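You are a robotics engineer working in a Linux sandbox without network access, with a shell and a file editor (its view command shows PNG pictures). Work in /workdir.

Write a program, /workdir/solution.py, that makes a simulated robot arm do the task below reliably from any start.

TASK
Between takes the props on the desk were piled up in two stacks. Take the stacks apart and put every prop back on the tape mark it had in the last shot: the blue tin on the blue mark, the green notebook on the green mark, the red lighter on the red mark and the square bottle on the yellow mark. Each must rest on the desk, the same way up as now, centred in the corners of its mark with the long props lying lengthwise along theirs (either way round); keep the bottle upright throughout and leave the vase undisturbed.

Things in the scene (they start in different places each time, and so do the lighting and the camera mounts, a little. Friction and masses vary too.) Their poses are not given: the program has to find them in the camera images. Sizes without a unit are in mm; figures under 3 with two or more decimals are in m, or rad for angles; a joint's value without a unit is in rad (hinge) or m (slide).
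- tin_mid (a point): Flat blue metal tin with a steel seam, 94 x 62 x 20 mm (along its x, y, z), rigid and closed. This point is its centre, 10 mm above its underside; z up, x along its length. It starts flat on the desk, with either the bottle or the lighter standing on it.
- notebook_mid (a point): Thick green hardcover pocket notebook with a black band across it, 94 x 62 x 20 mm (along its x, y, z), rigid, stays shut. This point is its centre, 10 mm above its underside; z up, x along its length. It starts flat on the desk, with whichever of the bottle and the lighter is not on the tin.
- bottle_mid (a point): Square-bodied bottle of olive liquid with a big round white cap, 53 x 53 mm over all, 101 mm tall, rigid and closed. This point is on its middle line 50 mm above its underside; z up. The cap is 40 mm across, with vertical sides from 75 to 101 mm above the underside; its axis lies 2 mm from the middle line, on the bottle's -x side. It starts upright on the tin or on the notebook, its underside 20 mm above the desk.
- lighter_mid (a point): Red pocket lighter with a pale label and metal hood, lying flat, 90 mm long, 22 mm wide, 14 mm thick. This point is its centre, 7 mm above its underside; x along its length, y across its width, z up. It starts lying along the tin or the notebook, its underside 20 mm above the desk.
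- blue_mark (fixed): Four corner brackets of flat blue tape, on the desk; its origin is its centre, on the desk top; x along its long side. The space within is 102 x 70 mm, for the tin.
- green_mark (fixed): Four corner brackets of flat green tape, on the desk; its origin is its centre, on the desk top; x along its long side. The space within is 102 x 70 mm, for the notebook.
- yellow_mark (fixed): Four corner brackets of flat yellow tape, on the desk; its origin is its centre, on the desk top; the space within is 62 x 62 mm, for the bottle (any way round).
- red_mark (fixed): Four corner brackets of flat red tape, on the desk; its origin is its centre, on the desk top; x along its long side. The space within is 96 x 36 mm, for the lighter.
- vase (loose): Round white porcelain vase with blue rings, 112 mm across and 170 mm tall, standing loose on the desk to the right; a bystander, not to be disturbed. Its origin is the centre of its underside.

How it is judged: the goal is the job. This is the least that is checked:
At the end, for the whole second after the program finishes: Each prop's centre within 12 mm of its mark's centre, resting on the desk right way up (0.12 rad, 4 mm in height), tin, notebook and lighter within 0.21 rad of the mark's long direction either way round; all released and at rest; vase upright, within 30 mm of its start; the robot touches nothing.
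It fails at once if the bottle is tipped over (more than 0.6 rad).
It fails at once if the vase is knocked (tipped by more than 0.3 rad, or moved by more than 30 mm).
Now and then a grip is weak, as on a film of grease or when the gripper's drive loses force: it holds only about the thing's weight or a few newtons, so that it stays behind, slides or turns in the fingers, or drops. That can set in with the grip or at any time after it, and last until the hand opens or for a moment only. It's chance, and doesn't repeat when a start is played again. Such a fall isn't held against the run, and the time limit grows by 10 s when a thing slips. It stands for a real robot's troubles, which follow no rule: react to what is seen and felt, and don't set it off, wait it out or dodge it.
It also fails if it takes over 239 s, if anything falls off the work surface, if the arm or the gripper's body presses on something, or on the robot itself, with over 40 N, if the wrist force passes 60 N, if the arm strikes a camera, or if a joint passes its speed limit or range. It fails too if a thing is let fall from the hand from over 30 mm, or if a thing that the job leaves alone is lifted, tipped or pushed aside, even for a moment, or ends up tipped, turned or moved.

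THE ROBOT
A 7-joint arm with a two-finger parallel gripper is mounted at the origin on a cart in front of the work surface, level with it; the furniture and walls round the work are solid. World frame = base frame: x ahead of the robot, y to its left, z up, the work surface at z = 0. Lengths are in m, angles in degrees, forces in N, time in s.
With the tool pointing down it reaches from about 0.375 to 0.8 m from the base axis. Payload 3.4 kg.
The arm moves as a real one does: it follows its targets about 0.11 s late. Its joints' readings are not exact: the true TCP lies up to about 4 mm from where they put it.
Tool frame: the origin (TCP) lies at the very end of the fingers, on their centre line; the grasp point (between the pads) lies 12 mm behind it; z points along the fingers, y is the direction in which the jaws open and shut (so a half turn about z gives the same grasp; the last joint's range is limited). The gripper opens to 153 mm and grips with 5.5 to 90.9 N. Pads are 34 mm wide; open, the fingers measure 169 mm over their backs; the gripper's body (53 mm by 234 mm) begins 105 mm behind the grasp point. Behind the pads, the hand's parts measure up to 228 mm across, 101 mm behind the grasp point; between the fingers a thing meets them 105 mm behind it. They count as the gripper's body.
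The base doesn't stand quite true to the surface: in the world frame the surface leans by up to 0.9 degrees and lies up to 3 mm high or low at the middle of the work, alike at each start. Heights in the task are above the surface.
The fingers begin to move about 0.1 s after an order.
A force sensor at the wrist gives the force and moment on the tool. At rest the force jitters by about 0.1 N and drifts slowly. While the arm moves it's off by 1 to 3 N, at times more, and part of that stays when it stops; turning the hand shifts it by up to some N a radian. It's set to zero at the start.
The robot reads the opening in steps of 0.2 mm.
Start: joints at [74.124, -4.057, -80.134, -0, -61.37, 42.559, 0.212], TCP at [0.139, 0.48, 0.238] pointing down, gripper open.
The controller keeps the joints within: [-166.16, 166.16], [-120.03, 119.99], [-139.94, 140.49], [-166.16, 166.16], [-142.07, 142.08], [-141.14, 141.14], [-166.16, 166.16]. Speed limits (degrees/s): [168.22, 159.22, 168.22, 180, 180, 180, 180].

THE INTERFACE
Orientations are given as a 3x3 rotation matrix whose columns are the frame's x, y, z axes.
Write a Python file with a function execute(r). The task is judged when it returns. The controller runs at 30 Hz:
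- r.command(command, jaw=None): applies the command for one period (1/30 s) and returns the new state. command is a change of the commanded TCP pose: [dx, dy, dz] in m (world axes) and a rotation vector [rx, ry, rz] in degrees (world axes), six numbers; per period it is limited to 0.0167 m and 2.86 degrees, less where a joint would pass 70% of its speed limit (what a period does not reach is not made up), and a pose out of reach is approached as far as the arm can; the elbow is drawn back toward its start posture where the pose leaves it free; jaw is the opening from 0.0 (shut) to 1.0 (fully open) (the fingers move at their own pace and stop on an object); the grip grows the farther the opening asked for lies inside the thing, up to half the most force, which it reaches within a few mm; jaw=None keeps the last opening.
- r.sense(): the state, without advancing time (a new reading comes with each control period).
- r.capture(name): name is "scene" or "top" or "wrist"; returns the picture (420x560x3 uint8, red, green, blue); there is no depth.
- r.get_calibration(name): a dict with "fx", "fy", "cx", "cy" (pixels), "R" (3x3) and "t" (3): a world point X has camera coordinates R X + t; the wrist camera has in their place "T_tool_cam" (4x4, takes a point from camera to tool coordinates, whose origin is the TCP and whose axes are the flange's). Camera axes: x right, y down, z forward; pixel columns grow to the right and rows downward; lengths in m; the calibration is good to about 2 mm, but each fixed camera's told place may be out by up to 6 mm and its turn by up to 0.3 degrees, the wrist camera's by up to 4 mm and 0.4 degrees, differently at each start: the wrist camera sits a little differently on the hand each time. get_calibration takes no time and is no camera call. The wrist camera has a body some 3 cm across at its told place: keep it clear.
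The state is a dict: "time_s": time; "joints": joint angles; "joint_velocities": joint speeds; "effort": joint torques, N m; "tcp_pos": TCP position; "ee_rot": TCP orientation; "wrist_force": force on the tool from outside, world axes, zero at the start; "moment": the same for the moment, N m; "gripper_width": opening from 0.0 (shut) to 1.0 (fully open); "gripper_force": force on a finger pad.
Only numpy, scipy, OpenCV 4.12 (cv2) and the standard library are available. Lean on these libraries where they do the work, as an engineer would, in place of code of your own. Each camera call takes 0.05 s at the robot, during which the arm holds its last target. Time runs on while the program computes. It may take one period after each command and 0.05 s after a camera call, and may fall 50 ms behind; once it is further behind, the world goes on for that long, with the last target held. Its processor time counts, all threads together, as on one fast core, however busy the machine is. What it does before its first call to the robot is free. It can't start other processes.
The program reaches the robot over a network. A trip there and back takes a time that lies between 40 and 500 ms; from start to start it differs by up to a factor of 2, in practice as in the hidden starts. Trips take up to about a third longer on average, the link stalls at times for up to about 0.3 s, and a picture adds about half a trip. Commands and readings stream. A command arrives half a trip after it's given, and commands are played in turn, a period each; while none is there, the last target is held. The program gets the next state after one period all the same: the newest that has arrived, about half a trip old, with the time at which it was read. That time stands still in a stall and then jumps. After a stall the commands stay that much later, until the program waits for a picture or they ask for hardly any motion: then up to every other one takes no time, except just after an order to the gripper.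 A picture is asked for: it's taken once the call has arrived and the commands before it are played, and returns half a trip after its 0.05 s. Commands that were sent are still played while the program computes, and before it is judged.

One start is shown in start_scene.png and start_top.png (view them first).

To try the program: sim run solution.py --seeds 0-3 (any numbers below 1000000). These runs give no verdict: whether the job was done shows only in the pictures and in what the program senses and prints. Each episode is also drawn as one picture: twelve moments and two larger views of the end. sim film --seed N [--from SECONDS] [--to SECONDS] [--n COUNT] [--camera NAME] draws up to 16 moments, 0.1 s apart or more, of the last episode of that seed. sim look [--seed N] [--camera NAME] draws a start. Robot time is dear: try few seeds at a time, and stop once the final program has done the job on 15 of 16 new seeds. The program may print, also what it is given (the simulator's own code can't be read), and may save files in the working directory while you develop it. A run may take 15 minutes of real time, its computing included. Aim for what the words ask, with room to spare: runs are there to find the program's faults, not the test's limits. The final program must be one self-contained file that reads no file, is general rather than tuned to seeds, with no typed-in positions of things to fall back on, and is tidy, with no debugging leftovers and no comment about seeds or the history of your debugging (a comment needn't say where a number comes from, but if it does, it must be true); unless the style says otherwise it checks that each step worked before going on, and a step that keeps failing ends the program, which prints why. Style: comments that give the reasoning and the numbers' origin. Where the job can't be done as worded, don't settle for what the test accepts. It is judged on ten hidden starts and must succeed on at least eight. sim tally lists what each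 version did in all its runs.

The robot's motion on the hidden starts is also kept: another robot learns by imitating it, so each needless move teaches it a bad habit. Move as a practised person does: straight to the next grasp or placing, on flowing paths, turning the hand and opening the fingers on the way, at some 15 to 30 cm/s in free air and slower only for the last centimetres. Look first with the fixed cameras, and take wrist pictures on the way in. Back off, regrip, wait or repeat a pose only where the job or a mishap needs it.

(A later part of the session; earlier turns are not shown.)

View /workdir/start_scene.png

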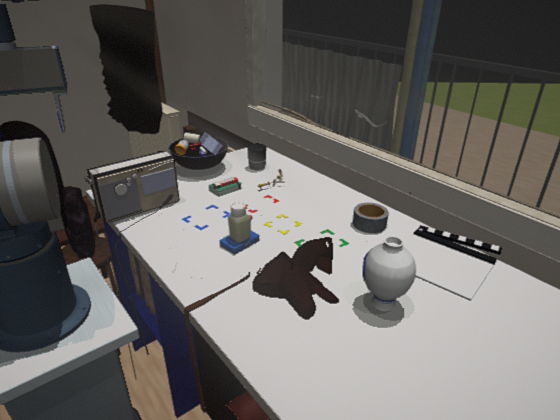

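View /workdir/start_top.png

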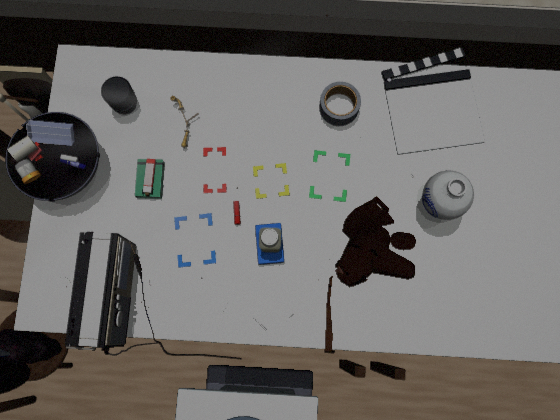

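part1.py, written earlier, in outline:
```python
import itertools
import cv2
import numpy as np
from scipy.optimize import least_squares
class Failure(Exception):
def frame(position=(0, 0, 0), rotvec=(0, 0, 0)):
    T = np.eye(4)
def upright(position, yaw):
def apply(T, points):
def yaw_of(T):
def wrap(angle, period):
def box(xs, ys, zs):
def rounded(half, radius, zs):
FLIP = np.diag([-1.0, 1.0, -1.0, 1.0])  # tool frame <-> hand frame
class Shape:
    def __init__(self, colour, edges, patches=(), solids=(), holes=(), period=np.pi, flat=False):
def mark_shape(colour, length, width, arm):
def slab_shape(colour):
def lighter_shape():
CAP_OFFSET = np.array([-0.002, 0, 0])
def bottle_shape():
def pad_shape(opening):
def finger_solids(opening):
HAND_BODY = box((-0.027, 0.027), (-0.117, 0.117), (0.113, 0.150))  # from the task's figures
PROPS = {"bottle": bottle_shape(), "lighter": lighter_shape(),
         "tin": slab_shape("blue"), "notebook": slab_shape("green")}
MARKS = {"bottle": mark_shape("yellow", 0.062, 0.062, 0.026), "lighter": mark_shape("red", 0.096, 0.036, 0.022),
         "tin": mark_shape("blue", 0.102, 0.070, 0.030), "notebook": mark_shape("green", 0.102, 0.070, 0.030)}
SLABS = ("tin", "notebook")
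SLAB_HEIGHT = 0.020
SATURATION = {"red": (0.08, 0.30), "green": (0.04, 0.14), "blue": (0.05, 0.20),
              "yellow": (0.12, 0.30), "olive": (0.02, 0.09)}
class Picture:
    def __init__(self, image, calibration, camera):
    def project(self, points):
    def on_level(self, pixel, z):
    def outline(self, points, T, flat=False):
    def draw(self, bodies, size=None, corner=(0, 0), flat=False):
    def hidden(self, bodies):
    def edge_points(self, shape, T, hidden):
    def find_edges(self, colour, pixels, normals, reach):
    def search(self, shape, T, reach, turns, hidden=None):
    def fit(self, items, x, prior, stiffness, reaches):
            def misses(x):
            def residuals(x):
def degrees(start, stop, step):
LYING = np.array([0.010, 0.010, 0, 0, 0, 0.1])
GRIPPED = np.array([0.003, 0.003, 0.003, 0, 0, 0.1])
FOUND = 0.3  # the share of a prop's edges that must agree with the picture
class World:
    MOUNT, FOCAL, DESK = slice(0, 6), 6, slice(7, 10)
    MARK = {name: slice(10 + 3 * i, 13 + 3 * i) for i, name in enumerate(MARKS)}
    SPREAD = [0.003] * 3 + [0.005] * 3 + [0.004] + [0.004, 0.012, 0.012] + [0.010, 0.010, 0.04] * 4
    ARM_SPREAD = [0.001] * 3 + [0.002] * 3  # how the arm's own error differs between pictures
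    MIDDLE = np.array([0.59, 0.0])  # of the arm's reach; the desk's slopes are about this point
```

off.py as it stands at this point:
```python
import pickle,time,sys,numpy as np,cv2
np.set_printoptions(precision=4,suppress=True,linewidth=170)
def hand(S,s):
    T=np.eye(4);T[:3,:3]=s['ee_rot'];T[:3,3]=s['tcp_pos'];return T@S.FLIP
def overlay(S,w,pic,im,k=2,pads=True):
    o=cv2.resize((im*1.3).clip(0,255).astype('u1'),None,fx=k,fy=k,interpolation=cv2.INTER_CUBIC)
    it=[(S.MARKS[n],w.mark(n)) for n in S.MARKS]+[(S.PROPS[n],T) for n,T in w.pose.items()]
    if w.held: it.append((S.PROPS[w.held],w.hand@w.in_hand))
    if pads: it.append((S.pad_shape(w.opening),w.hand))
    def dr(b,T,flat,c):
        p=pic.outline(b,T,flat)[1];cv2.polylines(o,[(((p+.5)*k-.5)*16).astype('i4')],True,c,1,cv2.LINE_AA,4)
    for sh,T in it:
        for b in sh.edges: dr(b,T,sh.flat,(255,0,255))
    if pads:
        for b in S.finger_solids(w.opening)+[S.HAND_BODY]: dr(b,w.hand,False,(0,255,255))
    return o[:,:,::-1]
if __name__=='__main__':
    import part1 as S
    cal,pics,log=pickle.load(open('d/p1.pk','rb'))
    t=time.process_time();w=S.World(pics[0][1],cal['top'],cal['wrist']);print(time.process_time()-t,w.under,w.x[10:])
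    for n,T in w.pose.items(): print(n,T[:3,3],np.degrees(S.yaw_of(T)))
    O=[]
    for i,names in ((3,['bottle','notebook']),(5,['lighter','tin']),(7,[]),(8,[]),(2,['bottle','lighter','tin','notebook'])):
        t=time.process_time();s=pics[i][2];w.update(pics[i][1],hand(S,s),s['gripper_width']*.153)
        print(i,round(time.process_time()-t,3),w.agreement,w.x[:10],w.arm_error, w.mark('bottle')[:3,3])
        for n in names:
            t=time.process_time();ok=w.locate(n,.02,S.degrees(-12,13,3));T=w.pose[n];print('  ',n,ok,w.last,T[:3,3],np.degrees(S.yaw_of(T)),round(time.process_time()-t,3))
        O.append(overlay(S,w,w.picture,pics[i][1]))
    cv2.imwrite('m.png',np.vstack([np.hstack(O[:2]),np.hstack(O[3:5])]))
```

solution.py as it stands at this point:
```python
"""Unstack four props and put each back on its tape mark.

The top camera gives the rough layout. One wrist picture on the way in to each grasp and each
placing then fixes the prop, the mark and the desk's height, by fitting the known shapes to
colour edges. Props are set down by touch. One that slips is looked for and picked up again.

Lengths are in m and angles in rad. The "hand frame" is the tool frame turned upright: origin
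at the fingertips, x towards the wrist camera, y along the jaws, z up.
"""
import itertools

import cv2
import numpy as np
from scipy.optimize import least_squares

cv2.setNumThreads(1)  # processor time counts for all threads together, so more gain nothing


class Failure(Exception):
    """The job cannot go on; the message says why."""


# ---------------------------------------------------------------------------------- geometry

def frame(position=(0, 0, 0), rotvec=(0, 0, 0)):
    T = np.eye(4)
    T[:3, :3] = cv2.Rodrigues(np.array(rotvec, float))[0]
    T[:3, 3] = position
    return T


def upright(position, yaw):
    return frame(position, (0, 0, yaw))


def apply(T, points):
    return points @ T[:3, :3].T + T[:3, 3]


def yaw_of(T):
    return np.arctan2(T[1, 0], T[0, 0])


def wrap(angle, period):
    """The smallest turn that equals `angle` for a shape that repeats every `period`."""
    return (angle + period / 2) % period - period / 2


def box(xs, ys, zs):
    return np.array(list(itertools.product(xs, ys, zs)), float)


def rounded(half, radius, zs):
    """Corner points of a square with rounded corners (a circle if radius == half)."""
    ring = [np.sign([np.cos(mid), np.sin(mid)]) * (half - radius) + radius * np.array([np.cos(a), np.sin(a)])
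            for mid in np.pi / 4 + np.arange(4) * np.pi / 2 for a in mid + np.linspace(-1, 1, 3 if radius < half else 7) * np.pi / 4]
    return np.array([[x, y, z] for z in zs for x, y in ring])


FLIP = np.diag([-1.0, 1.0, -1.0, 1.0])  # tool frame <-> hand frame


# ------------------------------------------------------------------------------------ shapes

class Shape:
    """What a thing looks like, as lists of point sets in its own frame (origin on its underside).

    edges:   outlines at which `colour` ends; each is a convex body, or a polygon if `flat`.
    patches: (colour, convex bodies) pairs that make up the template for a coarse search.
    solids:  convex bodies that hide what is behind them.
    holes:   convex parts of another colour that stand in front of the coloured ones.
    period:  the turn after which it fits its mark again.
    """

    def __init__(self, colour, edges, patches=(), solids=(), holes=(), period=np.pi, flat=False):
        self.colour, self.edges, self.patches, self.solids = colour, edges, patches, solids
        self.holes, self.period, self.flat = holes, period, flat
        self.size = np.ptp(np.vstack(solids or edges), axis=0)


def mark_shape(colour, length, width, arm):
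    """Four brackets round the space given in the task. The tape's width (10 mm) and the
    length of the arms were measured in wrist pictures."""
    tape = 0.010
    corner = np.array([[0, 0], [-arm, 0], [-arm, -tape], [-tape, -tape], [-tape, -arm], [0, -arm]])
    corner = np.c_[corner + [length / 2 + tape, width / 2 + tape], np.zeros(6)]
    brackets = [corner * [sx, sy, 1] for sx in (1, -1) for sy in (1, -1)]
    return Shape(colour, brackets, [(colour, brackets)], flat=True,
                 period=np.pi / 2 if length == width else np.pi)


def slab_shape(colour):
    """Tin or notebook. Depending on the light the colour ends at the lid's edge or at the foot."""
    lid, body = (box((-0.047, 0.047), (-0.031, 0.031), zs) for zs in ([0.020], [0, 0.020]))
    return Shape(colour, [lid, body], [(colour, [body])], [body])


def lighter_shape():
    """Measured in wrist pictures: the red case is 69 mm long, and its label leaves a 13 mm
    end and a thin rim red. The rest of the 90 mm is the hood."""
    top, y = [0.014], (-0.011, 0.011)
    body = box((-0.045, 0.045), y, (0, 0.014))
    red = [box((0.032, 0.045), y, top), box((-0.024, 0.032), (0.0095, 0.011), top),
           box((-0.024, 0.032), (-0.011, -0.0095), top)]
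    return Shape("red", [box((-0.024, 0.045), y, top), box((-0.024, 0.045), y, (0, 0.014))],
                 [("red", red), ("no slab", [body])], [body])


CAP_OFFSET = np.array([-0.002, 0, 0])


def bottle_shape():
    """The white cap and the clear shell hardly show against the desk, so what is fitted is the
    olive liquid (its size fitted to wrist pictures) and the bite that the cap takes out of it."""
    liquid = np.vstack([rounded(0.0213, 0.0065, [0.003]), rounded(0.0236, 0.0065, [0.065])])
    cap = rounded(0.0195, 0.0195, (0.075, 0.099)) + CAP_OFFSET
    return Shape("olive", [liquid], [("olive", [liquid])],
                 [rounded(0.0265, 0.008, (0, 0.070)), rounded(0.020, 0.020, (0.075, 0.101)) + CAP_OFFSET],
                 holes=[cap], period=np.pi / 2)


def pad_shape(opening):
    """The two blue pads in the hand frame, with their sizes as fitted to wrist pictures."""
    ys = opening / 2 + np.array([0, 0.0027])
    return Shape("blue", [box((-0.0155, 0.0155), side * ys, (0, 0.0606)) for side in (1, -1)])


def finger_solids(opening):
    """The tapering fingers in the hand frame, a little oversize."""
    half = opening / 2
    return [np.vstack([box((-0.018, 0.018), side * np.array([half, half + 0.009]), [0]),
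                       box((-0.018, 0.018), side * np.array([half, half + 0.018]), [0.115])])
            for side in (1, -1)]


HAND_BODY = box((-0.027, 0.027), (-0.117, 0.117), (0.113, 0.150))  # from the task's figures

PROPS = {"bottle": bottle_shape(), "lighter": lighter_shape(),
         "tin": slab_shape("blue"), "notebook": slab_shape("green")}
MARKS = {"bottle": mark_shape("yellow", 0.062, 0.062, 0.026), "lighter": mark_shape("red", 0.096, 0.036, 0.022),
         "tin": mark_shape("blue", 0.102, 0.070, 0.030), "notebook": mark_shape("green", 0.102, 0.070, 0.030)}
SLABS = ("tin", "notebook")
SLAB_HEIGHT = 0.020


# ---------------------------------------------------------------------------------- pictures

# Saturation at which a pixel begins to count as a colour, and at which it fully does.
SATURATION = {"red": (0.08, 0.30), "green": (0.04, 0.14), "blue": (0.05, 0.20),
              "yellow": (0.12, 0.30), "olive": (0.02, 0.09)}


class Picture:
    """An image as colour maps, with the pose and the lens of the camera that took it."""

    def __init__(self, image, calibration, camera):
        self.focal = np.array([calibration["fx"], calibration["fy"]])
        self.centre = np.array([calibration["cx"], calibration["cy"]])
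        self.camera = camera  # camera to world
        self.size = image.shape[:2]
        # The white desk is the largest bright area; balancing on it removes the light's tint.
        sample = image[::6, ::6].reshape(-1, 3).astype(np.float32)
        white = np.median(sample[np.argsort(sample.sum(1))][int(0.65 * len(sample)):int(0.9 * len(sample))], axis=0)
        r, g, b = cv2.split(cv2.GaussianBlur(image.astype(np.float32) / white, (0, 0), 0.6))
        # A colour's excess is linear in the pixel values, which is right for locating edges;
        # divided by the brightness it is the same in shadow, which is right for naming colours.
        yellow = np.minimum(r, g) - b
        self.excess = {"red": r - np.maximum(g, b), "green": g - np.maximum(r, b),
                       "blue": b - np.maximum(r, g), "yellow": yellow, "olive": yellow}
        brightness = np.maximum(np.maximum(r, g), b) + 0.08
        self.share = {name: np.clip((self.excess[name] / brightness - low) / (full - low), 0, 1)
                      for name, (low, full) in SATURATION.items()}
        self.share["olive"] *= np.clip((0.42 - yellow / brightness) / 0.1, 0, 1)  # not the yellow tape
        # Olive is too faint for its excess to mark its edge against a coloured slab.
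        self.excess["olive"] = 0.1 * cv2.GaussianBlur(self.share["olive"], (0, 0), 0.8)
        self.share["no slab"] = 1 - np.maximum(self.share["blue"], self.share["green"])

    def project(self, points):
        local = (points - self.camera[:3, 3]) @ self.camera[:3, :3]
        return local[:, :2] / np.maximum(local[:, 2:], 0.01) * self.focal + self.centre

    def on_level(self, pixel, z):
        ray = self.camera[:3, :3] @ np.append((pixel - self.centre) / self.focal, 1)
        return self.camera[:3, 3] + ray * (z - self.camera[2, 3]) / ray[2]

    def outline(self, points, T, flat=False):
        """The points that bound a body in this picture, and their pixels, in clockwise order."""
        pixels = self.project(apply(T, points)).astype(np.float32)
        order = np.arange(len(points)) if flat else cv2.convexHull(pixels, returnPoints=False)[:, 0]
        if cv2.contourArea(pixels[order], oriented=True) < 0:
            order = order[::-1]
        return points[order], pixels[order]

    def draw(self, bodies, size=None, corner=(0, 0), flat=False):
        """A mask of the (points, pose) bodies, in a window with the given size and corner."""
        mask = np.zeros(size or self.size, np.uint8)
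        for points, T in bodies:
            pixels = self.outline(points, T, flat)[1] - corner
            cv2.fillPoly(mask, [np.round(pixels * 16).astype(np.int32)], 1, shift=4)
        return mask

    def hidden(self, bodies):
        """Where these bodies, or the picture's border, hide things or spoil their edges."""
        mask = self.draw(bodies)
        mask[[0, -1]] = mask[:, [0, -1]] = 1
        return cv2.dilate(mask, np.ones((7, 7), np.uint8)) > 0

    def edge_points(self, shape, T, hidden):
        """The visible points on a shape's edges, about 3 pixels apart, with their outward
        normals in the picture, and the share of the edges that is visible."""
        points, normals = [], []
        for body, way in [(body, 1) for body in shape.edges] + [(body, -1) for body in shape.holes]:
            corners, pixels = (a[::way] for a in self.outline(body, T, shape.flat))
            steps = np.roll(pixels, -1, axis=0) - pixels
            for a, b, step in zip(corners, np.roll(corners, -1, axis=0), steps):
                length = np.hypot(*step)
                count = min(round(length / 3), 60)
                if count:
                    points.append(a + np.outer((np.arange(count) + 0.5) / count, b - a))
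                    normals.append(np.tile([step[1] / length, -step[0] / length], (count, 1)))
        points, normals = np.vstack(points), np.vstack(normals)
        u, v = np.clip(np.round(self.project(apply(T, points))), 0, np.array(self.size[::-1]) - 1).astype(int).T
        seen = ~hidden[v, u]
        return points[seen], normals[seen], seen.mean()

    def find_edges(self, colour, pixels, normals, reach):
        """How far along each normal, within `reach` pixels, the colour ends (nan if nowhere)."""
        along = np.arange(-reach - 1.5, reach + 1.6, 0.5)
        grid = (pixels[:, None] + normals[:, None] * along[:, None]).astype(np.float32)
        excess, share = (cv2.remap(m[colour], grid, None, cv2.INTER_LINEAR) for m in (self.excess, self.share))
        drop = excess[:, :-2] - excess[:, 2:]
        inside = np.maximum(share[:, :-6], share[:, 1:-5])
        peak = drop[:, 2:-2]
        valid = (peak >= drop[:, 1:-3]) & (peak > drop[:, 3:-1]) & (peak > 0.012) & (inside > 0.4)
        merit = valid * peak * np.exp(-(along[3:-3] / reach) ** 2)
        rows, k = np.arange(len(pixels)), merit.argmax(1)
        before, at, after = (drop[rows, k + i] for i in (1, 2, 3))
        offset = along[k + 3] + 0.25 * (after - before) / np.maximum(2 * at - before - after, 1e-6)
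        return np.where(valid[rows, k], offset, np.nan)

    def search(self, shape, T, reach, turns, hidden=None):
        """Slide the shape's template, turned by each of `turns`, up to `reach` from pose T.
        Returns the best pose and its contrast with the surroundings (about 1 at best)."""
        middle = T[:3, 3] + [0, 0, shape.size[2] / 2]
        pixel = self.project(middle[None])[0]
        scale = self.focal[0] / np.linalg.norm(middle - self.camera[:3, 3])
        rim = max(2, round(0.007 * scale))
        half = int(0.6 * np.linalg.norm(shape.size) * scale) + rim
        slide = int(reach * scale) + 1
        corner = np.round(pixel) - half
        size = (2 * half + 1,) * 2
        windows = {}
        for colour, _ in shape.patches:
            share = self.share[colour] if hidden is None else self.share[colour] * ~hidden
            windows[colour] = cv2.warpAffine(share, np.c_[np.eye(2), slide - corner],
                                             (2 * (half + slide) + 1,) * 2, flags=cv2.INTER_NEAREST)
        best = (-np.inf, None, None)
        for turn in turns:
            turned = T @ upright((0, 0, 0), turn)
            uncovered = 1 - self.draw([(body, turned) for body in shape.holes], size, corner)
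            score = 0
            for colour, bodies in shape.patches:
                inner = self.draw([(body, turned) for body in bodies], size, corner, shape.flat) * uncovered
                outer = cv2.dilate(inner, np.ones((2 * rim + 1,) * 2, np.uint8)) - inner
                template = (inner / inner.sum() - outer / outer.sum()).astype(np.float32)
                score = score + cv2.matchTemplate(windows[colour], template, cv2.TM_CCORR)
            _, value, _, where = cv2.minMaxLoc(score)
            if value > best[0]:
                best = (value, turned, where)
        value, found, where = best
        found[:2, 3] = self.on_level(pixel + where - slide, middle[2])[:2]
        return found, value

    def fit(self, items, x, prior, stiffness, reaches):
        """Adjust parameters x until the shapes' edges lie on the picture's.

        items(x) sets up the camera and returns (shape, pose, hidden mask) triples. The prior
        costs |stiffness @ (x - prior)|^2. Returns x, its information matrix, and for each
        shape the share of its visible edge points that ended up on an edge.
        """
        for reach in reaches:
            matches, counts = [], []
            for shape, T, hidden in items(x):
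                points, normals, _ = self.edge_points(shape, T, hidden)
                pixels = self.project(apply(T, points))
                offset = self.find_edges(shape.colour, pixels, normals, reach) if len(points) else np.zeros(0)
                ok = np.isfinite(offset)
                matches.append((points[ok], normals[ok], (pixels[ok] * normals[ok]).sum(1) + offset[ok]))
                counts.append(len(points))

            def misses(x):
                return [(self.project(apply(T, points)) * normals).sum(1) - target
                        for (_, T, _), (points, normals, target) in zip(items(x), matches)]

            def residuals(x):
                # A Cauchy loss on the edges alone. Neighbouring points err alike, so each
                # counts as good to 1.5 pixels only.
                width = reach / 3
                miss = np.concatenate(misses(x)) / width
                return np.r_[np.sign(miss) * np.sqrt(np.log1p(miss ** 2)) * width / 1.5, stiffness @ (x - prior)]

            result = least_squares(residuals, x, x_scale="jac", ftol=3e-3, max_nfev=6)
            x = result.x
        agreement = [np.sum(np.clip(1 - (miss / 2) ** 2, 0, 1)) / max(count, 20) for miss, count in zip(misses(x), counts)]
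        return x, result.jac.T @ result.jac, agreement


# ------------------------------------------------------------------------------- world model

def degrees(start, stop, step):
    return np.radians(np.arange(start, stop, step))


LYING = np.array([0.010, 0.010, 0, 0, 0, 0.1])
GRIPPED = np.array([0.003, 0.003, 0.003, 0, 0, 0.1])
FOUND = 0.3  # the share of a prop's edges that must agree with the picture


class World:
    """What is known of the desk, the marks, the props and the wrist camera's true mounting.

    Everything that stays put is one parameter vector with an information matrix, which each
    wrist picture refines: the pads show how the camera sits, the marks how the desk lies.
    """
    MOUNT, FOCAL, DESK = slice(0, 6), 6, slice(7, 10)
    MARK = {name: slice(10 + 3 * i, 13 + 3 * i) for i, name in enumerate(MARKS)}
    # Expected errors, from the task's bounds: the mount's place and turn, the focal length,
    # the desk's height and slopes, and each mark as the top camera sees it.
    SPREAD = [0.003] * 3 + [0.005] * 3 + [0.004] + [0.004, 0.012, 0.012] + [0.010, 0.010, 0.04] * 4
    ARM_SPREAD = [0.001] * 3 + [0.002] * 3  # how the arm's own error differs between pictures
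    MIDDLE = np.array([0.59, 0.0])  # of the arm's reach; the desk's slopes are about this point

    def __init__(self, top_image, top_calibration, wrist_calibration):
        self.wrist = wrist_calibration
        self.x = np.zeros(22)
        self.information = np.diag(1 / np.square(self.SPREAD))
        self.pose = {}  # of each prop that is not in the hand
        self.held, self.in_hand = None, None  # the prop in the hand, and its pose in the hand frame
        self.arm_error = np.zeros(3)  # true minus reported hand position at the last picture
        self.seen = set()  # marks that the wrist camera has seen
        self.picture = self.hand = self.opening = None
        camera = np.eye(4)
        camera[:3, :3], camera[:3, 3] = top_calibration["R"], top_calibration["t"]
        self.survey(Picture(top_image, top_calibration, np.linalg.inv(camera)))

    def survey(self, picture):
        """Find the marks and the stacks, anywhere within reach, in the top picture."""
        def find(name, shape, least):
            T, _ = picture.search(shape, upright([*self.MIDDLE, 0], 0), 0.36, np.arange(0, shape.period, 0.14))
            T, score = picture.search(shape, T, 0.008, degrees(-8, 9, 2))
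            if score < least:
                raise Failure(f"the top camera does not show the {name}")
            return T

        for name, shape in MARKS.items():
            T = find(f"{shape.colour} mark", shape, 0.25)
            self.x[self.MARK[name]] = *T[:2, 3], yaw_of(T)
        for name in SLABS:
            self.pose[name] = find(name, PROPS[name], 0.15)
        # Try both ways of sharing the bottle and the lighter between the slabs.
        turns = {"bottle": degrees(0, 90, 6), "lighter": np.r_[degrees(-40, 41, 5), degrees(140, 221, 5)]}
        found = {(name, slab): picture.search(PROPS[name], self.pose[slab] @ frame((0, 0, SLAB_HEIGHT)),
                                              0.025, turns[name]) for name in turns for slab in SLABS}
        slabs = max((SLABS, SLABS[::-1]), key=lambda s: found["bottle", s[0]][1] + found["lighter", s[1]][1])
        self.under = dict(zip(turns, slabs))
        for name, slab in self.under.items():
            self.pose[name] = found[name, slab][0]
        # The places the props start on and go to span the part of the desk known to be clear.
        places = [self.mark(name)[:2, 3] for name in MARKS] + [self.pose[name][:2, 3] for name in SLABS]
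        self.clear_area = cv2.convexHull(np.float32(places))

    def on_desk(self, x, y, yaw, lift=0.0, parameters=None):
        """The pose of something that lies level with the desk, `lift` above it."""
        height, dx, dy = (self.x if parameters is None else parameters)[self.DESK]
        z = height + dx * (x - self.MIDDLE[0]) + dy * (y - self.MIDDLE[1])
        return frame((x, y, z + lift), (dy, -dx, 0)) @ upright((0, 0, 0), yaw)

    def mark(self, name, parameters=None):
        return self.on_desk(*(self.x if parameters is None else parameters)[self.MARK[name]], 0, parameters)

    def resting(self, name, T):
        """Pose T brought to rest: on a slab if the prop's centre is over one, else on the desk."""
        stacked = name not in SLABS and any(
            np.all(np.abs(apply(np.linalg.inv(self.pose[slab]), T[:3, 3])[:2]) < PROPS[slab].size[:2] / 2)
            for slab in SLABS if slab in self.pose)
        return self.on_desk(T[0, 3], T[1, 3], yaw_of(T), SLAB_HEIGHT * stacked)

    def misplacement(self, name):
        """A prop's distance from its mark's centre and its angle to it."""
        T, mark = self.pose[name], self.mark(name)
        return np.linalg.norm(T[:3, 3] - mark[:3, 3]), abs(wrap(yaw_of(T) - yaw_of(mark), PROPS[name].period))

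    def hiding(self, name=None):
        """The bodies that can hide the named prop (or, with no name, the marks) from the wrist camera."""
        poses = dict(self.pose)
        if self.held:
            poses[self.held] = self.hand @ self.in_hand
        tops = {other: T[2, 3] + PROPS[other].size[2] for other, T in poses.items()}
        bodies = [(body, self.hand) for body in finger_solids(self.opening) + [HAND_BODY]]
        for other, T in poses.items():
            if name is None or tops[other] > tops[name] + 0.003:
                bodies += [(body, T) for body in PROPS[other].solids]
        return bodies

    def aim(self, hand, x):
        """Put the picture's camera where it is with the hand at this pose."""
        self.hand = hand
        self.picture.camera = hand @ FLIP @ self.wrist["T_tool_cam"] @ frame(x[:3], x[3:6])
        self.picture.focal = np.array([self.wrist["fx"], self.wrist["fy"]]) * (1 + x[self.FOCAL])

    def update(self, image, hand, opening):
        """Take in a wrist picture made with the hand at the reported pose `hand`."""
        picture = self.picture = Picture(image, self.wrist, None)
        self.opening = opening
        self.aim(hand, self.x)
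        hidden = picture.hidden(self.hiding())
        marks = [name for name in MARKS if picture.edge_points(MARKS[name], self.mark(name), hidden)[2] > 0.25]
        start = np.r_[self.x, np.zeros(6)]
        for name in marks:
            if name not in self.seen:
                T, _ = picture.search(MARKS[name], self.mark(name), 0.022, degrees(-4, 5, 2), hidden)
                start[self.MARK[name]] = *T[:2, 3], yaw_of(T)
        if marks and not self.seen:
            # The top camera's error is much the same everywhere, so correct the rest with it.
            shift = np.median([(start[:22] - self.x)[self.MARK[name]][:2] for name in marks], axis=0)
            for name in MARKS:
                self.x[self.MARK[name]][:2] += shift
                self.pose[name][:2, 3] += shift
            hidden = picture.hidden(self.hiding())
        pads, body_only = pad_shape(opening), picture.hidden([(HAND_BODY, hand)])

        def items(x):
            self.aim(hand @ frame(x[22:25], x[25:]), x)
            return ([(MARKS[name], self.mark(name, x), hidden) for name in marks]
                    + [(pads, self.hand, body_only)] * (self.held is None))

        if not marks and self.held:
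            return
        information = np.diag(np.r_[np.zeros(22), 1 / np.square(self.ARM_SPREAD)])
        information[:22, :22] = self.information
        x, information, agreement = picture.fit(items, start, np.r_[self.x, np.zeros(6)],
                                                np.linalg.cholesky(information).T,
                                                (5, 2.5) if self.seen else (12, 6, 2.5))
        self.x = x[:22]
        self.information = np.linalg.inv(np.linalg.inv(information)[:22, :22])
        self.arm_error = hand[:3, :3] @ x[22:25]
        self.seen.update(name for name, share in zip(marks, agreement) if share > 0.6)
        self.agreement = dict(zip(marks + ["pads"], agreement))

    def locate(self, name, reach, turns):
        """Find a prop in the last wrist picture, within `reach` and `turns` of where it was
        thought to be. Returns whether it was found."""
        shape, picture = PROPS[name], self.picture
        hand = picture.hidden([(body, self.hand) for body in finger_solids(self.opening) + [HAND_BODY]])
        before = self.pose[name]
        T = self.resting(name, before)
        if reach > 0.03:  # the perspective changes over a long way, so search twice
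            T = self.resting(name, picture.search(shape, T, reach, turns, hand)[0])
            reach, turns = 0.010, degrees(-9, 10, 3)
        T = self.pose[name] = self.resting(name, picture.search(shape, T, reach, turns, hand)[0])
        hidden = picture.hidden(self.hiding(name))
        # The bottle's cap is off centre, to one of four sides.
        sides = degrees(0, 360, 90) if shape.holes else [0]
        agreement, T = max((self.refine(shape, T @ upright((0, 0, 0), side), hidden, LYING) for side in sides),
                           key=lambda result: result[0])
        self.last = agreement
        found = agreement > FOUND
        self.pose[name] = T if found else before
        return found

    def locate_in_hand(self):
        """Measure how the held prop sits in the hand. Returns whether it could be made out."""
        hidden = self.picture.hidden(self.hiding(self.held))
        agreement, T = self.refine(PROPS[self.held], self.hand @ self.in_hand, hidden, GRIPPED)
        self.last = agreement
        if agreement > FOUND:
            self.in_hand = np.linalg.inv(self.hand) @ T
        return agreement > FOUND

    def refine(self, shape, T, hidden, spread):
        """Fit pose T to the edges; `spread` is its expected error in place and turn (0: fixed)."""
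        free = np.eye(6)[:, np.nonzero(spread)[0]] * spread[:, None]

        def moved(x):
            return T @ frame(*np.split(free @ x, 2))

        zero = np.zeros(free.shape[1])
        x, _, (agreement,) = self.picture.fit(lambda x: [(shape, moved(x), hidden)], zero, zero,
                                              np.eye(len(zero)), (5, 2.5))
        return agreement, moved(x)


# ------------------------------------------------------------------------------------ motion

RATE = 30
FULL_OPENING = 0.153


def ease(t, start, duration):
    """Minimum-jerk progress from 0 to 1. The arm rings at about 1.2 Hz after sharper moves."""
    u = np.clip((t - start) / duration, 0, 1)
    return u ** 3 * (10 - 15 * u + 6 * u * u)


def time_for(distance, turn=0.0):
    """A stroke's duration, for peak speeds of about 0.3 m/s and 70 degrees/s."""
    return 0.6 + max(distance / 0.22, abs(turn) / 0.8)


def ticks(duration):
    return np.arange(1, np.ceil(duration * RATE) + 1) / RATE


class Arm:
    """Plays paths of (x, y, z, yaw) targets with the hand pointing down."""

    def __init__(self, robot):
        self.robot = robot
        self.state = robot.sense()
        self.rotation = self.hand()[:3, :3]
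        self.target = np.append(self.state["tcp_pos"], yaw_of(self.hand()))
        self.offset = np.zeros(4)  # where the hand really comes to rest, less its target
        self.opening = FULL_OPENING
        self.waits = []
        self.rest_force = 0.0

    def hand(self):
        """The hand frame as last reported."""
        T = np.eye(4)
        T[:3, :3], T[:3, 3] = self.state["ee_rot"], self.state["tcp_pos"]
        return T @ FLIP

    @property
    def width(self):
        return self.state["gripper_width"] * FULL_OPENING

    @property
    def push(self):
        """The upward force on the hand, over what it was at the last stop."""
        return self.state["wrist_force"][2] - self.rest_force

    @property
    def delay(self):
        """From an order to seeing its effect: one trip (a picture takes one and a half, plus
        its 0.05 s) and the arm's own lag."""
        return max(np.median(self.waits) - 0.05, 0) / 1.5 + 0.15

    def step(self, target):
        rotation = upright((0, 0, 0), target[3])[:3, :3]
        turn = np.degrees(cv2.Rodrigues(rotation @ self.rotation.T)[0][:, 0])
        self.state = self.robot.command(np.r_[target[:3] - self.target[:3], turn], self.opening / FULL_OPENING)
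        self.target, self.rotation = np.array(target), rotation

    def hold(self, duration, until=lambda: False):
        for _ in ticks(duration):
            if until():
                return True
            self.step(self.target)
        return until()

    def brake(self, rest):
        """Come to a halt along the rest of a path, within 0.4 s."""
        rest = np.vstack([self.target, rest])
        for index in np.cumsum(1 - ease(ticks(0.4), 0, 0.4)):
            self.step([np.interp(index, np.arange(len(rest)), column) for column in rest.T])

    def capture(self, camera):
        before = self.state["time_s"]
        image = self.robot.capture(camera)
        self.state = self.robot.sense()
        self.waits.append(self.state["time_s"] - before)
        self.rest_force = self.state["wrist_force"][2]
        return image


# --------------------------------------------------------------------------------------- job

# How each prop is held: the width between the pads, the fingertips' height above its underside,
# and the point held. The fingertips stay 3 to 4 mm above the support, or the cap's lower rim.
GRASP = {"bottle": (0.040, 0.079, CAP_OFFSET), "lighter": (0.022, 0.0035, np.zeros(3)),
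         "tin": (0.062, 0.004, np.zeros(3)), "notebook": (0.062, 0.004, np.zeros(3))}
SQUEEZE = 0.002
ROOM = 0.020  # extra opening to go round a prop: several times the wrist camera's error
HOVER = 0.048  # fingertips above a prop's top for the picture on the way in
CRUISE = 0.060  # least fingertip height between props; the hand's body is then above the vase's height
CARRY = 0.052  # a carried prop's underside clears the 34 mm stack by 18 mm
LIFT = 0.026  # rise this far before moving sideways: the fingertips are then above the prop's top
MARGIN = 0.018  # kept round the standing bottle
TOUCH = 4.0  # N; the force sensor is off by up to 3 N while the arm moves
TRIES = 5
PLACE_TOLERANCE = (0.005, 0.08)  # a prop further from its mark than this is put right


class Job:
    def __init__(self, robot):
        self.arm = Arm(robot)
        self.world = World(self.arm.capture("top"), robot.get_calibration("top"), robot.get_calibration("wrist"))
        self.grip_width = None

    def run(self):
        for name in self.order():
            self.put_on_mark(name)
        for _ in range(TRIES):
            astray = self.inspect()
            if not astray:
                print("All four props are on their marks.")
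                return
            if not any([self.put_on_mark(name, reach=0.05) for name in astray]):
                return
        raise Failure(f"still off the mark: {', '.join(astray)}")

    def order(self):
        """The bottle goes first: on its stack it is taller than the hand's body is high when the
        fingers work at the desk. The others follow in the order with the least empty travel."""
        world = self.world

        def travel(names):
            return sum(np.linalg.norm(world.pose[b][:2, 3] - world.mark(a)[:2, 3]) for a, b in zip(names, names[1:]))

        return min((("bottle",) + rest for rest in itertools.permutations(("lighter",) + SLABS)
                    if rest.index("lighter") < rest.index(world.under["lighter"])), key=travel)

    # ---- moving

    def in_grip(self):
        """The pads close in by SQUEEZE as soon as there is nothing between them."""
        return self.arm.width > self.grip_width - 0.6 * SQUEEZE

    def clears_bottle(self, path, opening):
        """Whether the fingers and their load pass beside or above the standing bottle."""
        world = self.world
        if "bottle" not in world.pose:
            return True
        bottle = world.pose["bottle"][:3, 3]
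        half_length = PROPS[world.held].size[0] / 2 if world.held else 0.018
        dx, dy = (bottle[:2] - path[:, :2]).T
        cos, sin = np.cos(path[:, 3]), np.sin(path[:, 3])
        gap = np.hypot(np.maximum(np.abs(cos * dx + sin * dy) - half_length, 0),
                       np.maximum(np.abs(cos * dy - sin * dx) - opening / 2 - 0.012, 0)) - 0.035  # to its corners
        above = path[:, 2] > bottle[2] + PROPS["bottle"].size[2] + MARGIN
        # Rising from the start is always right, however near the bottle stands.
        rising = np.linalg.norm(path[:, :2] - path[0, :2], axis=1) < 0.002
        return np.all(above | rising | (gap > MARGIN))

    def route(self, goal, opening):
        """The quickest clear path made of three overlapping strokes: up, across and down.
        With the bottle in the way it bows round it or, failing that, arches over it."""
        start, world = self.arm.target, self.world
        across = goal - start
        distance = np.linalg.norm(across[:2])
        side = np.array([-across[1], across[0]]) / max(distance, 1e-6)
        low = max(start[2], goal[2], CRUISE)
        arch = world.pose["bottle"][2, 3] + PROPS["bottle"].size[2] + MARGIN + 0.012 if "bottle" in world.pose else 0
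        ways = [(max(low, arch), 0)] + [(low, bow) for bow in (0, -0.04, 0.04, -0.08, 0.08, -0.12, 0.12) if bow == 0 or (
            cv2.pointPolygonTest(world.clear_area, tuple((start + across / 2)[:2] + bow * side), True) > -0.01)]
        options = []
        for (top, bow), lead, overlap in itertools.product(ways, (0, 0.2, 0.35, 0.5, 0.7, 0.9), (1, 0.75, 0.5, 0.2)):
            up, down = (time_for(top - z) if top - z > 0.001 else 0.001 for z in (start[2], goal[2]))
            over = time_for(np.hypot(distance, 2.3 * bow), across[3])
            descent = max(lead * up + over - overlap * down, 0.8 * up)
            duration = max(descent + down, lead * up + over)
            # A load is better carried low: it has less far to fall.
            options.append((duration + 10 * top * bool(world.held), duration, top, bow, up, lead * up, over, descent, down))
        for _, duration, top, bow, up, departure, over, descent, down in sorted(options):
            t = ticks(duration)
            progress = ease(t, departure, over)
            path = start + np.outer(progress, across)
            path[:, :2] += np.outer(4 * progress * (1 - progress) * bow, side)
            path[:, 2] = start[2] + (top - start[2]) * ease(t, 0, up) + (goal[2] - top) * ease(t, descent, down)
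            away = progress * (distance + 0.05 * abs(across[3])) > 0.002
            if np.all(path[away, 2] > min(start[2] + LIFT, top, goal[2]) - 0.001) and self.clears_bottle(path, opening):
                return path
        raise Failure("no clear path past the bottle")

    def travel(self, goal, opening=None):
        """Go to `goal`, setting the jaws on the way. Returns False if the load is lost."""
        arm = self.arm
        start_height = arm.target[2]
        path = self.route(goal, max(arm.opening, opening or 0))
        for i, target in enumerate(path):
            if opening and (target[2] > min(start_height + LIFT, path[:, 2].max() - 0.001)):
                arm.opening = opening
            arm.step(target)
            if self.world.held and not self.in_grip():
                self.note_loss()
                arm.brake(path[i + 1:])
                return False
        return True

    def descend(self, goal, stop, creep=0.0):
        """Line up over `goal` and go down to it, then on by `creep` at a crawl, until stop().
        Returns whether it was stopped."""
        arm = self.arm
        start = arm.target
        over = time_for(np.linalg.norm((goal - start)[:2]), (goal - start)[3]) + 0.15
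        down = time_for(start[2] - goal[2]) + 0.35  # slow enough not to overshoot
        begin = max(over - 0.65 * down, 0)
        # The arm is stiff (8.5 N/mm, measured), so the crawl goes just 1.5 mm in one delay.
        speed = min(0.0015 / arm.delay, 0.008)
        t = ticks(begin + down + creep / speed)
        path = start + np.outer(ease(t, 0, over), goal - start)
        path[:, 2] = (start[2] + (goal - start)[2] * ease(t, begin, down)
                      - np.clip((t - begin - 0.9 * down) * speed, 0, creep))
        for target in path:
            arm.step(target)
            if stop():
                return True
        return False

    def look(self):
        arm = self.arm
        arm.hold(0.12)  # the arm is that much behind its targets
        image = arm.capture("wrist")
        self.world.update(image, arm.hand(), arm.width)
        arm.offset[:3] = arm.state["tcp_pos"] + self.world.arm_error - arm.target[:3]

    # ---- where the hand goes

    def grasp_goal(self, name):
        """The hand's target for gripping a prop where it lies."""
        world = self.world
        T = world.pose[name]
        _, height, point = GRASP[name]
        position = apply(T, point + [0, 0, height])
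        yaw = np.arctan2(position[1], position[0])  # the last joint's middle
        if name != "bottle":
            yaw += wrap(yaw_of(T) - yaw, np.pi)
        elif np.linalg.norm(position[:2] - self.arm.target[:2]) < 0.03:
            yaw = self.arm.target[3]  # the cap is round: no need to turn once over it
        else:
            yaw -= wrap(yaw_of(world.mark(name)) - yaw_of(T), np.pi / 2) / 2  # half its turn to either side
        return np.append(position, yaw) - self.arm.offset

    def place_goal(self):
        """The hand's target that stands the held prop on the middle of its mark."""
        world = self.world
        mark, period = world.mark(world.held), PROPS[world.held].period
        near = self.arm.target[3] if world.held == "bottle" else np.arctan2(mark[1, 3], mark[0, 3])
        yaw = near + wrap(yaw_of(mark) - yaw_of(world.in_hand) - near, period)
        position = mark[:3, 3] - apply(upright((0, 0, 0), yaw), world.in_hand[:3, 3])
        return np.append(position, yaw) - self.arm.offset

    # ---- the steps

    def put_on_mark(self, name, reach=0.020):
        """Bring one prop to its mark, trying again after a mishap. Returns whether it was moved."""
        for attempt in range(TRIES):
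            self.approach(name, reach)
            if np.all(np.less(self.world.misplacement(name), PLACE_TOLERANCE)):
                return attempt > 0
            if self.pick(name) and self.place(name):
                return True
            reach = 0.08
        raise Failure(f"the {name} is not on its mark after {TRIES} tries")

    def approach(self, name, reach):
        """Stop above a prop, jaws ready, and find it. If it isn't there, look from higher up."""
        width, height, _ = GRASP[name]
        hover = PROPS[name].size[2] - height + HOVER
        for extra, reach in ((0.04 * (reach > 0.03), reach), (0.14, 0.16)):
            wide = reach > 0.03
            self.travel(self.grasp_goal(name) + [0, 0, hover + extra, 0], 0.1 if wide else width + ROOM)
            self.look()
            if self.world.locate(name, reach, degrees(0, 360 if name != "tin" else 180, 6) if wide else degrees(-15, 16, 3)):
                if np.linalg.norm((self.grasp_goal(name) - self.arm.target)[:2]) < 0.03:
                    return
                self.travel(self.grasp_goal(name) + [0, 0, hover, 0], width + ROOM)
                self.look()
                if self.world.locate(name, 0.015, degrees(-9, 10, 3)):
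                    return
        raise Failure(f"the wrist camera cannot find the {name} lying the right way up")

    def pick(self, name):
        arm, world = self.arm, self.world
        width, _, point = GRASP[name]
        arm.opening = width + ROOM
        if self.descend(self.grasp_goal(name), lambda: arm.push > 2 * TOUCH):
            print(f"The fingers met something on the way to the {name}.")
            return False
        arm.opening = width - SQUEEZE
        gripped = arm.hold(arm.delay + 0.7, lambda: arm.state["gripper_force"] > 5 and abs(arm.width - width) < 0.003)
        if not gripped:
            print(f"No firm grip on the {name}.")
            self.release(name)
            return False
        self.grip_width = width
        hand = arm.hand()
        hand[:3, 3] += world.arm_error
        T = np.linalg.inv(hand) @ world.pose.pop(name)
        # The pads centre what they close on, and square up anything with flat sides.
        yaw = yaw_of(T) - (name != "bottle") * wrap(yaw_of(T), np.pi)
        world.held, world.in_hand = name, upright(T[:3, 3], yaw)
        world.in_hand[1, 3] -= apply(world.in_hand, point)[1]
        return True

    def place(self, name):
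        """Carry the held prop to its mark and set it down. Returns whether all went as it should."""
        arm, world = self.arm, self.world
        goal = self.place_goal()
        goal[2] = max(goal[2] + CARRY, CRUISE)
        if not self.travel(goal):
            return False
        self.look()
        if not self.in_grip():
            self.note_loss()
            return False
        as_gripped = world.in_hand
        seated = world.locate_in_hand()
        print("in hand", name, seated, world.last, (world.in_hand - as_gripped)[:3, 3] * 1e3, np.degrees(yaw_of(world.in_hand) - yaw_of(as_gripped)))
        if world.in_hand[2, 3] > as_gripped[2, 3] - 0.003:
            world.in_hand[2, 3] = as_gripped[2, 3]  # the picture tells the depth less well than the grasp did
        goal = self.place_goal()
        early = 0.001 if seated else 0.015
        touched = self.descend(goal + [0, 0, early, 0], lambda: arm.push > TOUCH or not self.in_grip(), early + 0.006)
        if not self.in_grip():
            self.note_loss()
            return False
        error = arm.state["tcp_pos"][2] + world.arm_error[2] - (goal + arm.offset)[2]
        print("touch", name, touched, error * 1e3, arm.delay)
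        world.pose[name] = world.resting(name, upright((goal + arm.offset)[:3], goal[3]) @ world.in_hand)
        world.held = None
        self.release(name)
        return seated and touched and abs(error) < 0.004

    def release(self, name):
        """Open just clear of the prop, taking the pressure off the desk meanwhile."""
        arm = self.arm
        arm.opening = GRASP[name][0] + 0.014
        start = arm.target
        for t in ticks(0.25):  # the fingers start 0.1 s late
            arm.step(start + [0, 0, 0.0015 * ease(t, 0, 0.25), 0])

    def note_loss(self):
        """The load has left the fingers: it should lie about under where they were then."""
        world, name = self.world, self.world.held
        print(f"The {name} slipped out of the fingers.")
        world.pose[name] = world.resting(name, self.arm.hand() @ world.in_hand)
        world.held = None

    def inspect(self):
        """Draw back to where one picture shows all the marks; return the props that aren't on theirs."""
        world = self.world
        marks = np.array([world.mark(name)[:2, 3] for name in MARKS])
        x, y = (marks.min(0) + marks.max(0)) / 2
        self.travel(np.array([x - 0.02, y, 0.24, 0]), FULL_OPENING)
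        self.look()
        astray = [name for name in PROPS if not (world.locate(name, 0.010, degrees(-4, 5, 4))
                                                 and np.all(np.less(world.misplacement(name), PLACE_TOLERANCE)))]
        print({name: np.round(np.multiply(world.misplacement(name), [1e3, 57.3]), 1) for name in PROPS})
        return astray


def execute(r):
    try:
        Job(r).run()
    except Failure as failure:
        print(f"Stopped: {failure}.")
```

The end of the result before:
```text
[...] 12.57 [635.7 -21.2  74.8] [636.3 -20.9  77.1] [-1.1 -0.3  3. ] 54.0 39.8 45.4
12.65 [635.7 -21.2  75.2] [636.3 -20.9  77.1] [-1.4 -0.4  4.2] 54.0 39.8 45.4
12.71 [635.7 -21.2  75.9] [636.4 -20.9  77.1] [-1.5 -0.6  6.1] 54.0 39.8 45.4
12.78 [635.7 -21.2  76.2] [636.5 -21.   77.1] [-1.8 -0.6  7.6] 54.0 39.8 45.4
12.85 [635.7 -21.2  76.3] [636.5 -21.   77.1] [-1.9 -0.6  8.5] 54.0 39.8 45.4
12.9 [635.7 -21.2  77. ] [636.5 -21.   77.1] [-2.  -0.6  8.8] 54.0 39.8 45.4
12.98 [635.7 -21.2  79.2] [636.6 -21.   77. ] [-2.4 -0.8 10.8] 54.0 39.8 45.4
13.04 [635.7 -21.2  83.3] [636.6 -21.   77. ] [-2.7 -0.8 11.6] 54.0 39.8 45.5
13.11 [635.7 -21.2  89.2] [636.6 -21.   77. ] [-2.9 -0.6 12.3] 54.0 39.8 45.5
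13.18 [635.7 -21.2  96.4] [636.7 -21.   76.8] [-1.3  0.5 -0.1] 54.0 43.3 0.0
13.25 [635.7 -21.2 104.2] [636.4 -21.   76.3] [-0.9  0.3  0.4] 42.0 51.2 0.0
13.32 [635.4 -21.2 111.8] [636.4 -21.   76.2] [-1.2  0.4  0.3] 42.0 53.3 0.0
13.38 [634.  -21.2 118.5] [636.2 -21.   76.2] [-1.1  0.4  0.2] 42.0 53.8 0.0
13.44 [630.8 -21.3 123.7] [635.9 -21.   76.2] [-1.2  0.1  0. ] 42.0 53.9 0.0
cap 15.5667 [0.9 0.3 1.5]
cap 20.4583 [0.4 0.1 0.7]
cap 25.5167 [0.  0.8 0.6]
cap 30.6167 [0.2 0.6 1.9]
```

```bash
cd /workdir; rm part1.py part2.py; cat > ed.py <<'E'
s=open('/workdir/solution.py').read()
def rep(a,b):
    global s
    assert s.count(a)==1,(s.count(a),a)
    s=s.replace(a,b)
def between(a,b,new):
    global s
    i=s.index(a);j=s.index(b,i);s=s[:i]+new+s[j:]
def save():
    open('/workdir/solution.py','w').write(s);open('/workdir/dev.py','w').write(s+open('/workdir/rec.py').read())
E
python3 - <<'E'
from ed import *
rep('''    period:  the turn after which it fits its mark again.
''','''    period:  the turn after which it fits its mark again.
    sides:   the turns, by whole periods, that it looks different at.
''')
rep("period=np.pi, flat=False):","period=np.pi, sides=(0,), flat=False):")
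rep("self.holes, self.period, self.flat = holes, period, flat","self.holes, self.period, self.sides, self.flat = holes, period, sides, flat")
between("def slab_shape","def lighter_shape",'''def slab_shape(colour, band=None):
    """Tin or notebook. Depending on the light the colour ends at the lid's edge or at the foot;
    in wrist pictures it stops 0.6 to 0.8 mm short of the full size. `band` is a black strip across."""
    xs, ys = (-0.0462, 0.0462), (-0.0304, 0.0304)
    lid, body = box(xs, ys, [0.020]), box(xs, ys, (0, 0.020))
    return Shape(colour, [lid, body], [(colour, [body])], [box((-0.047, 0.047), (-0.031, 0.031), (0, 0.020))],
                 holes=[box(band, ys, [0.020])] if band else [], sides=(0, np.pi) if band else (0,))


''')
between('''    top, y = [0.014]''',"CAP_OFFSET =",'''    top, ys = [0.014], (-0.0105, 0.0105)
    body = box((-0.045, 0.045), (-0.011, 0.011), (0, 0.014))
    red = [box((0.032, 0.045), ys, top)] + [box((-0.024, 0.032), (y, 0.9 * y), top) for y in ys]
    return Shape("red", [box((-0.0238, 0.0450), ys, top)], [("red", red), ("no slab", [body])], [body],
                 sides=(0, np.pi))


''')
rep("holes=[cap], period=np.pi / 2)","holes=[cap], period=np.pi / 2, sides=np.arange(4) * np.pi / 2)")
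rep('''"notebook": slab_shape("green")}''','''"notebook": slab_shape("green", band=(0.0326, 0.0380))}''')
between('''    """The tapering fingers''',"PROPS =",'''    """The tapering fingers and their slides in the hand frame, a little larger than they look."""
    half = opening / 2
    fingers = [np.vstack([box((-0.018, 0.018), side * np.array([half, half + 0.009]), [0]),
                          box((-0.018, 0.018), side * np.array([half, half + 0.018]), [0.115])])
               for side in (1, -1)]
    return fingers + [box((-0.020, 0.030), side * np.array([half, half + 0.042]), (0.113, 0.117)) for side in (1, -1)]


HAND_BODY = box((-0.027, 0.021), (-0.117, 0.117), (0.113, 0.117))  # as far as it cuts off the wrist picture

''')
rep("share = self.share[colour] if hidden is None else self.share[colour] * ~hidden",
    "share = self.share[colour] if hidden is None else np.where(hidden, np.float32(0.3), self.share[colour])")
rep('''        Returns the best pose and its contrast''','''        `hidden` pixels count neither way. Returns the best pose and its contrast''')
rep("np.arange(0, shape.period, 0.14))","np.arange(0, shape.period * len(shape.sides), 0.14))")
between("        hand = picture.hidden([(body, self.hand)","        self.last = agreement\n        found",'''        # The pads and the prop's own mark share its colour and must not draw the template.
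        ignored = picture.hidden([(body, self.hand) for body in finger_solids(self.opening) + [HAND_BODY]])
        ignored |= picture.draw([(bracket, self.mark(name)) for bracket in MARKS[name].edges], flat=True) > 0
        before = self.pose[name]
        T = self.resting(name, before)
        if reach > NEAR:  # the perspective changes over a long way, so search twice
            T = self.resting(name, picture.search(shape, T, reach, turns, ignored)[0])
            reach, turns = 0.010, degrees(-9, 10, 3)
        results = []
        for side in shape.sides:
            if side % np.pi == 0:  # a quarter turn of the bottle only moves its cap a little
                T = self.resting(name, picture.search(shape, T, reach, turns, ignored)[0]) if side == 0 else T
            results.append(T)
''')
between("        results = []","        self.last = agreement\n        found",'''        if name != "bottle":  # whose sides differ too little for the coarse search to tell
            turns = np.add.outer(shape.sides, turns).ravel()
        T = self.pose[name] = self.resting(name, picture.search(shape, T, reach, turns, ignored)[0])
        hidden = picture.hidden(self.hiding(name))
        agreement, T = max((self.refine(shape, T @ upright((0, 0, 0), side), hidden, LYING)
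                            for side in (shape.sides if name == "bottle" else [0])), key=lambda result: result[0])
''')
rep("FOUND = 0.3 ","NEAR = 0.03  # a prop within this of where it is expected needs only a local search\nFOUND = 0.3 ")
between('''    """Minimum-jerk progress''',"def time_for",'''    """Smooth progress from 0 to 1, slowing down for longer than it speeds up: the arm rings
    at about 1.3 Hz after a sharper stop."""
    return betainc(3, 4, np.clip((t - start) / duration, 0, 1))


''')
rep("from scipy.optimize import least_squares\n","from scipy.optimize import least_squares\nfrom scipy.special import betainc\n")
rep("return 0.6 + max(distance / 0.22, abs(turn) / 0.8)","return 0.7 + max(distance / 0.2, abs(turn) / 0.8)")
rep('''            up, down = (time_for(top - z) if top - z > 0.001 else 0.001 for z in (start[2], goal[2]))
''','''            up = time_for(top - start[2]) if top - start[2] > 0.001 else 0.001
            down = time_for(top - goal[2]) + 0.25 if top - goal[2] > 0.001 else 0.001
''')
rep("max(lead * up + over - overlap * down, 0.8 * up)","max(lead * up + over - overlap * down, 0.7 * up)")
rep("options.append((duration + 10 * top * bool(world.held), duration,","cost = duration + abs(bow) + 10 * top * bool(world.held)\n            options.append((cost, duration,")
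rep("(0, 0.2, 0.35, 0.5, 0.7, 0.9), (1, 0.75, 0.5, 0.2)","(0, 0.15, 0.3, 0.45, 0.6, 0.8), (1, 0.8, 0.6, 0.35)")
rep("arm.hold(0.12)  # the arm is that much behind its targets","arm.hold(0.2)  # the arm is 0.11 s behind its targets and takes a moment to settle")
rep("down = time_for(start[2] - goal[2]) + 0.35","down = time_for(start[2] - goal[2]) + 0.3")
rep("begin = max(over - 0.65 * down, 0)","begin = max(0.8 * over - 0.5 * down, 0)")
rep("(t - begin - 0.9 * down)","(t - begin - 0.85 * down)")
rep('''degrees(0, 360 if name != "tin" else 180, 6) if wide''','''np.arange(0, PROPS[name].period * len(PROPS[name].sides), 0.12) if wide''')
save()
E
sed -i 's/import part1 as S/import solution as S/' off.py; python3 replay.py 573084 0 2 6 8 9 -1| head -36
```

```text
0 t0.54 {'bottle': 0.99, 'tin': 1.0, 'notebook': 0.99, 'pads': 0.96} [ 1.8 -2.8  1.5  0.5 -0.5  1.5 -0.1 -1.8  0.8  8.5] [-0.1  0.   0.1]
    0 locate ('bottle',) True 0.63 t0.28
1 t0.33 {'bottle': 0.99, 'tin': 0.99, 'notebook': 0.99} [ 1.5 -2.6  1.5  1.3  0.7  0.8 -0.4 -2.2  4.9 11. ] [-0.6 -0.3 -0.2]
    1 locate_in_hand () True 0.57 t0.05
in hand bottle True 0.5687209783271402 [0.3 0.3 1.6] 0.8168228069287433
touch bottle True 0.3901070438592641 0.6388666666666658
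2 t0.46 {'bottle': 0.99, 'lighter': 0.99, 'pads': 0.91} [ 1.6 -2.7  1.6  1.4  0.4  0.6 -1.1 -2.   5.2 11.3] [-1.2  0.4 -0.2]
    2 locate ('lighter',) True 0.72 t0.37
3 t0.08 {'lighter': 0.99, 'notebook': 0.99} [ 1.4 -2.7  1.4  1.5  1.2 -1.2 -0.1 -2.4  6.2 10.8] [1.3 1.  0.6]
    3 locate_in_hand () True 0.91 t0.01
in hand lighter True 0.9072314322376815 [-0.2  0.3  1. ] 0.001410720933822892
touch lighter True 0.5241279528448505 0.6444000000000016
4 t0.21 {'bottle': 1.0, 'lighter': 0.99, 'pads': 0.95} [ 1.6 -2.7  1.5  1.8  0.3  0.2 -0.2 -2.4  6.4 11.5] [-0.2  0.3  0.1]
    4 locate ('tin',) True 0.93 t0.16
5 t0.10 {'bottle': 0.99, 'tin': 0.99} [ 1.4 -2.5  1.5  2.7  1.  -1.1 -0.6 -2.1  8.2 11.5] [-1.3 -0.3 -0.7]
    5 locate_in_hand () True 0.91 t0.01
in hand tin True 0.9069387259411407 [-0.6  0.1 -0.7] 0.0349146831187885
touch tin True 0.17825122435110663 0.6444000000000016
6 t0.16 {'bottle': 0.99, 'notebook': 0.99, 'pads': 0.95} [ 1.5 -2.5  1.5  2.6  0.4 -0.5 -0.7 -2.2  8.2 11.9] [ 0.8 -0.3  0.4]
    6 locate ('notebook',) True 0.92 t0.22
7 t0.10 {'notebook': 0.99} [ 1.4 -2.6  1.5  2.2  0.7 -1.4 -0.5 -2.4  7.5 11.6] [1.4 0.2 0.5]
    7 locate_in_hand () True 0.86 t0.01
in hand notebook True 0.8642057373429594 [-0.3  0.2  0.1] 0.19880712305299109
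touch notebook True -0.3822909649429454 0.6444000000000016
8 t0.22 {'bottle': 0.99, 'lighter': 0.98, 'tin': 0.99, 'notebook': 0.99, 'pads': 0.95} [ 1.5 -2.6  1.4  2.3  0.7  0.5 -0.6 -2.3  8.1 11.3] [ 0.  -0.9 -0.1]
    8 locate ('bottle',) True 0.72 t0.11
    8 locate ('lighter',) True 0.65 t0.06
    8 locate ('tin',) True 0.72 t0.03
    8 locate ('notebook',) True 0.49 t0.04
{'bottle': array([0.8, 1. ]), 'lighter': array([3. , 0.6]), 'tin': array([2.1, 0.1]), 'notebook': array([3.9, 0. ])}
All four props are on their marks.
Traceback (most recent call last):
  File "/workdir/replay.py", line 50, in <module>
    I=[O[-i][::1][:1050,:] if i<0 else O[i][400:1050,520:1160] for i in idx]
                                       ~^^^
IndexError: list index out of range
```

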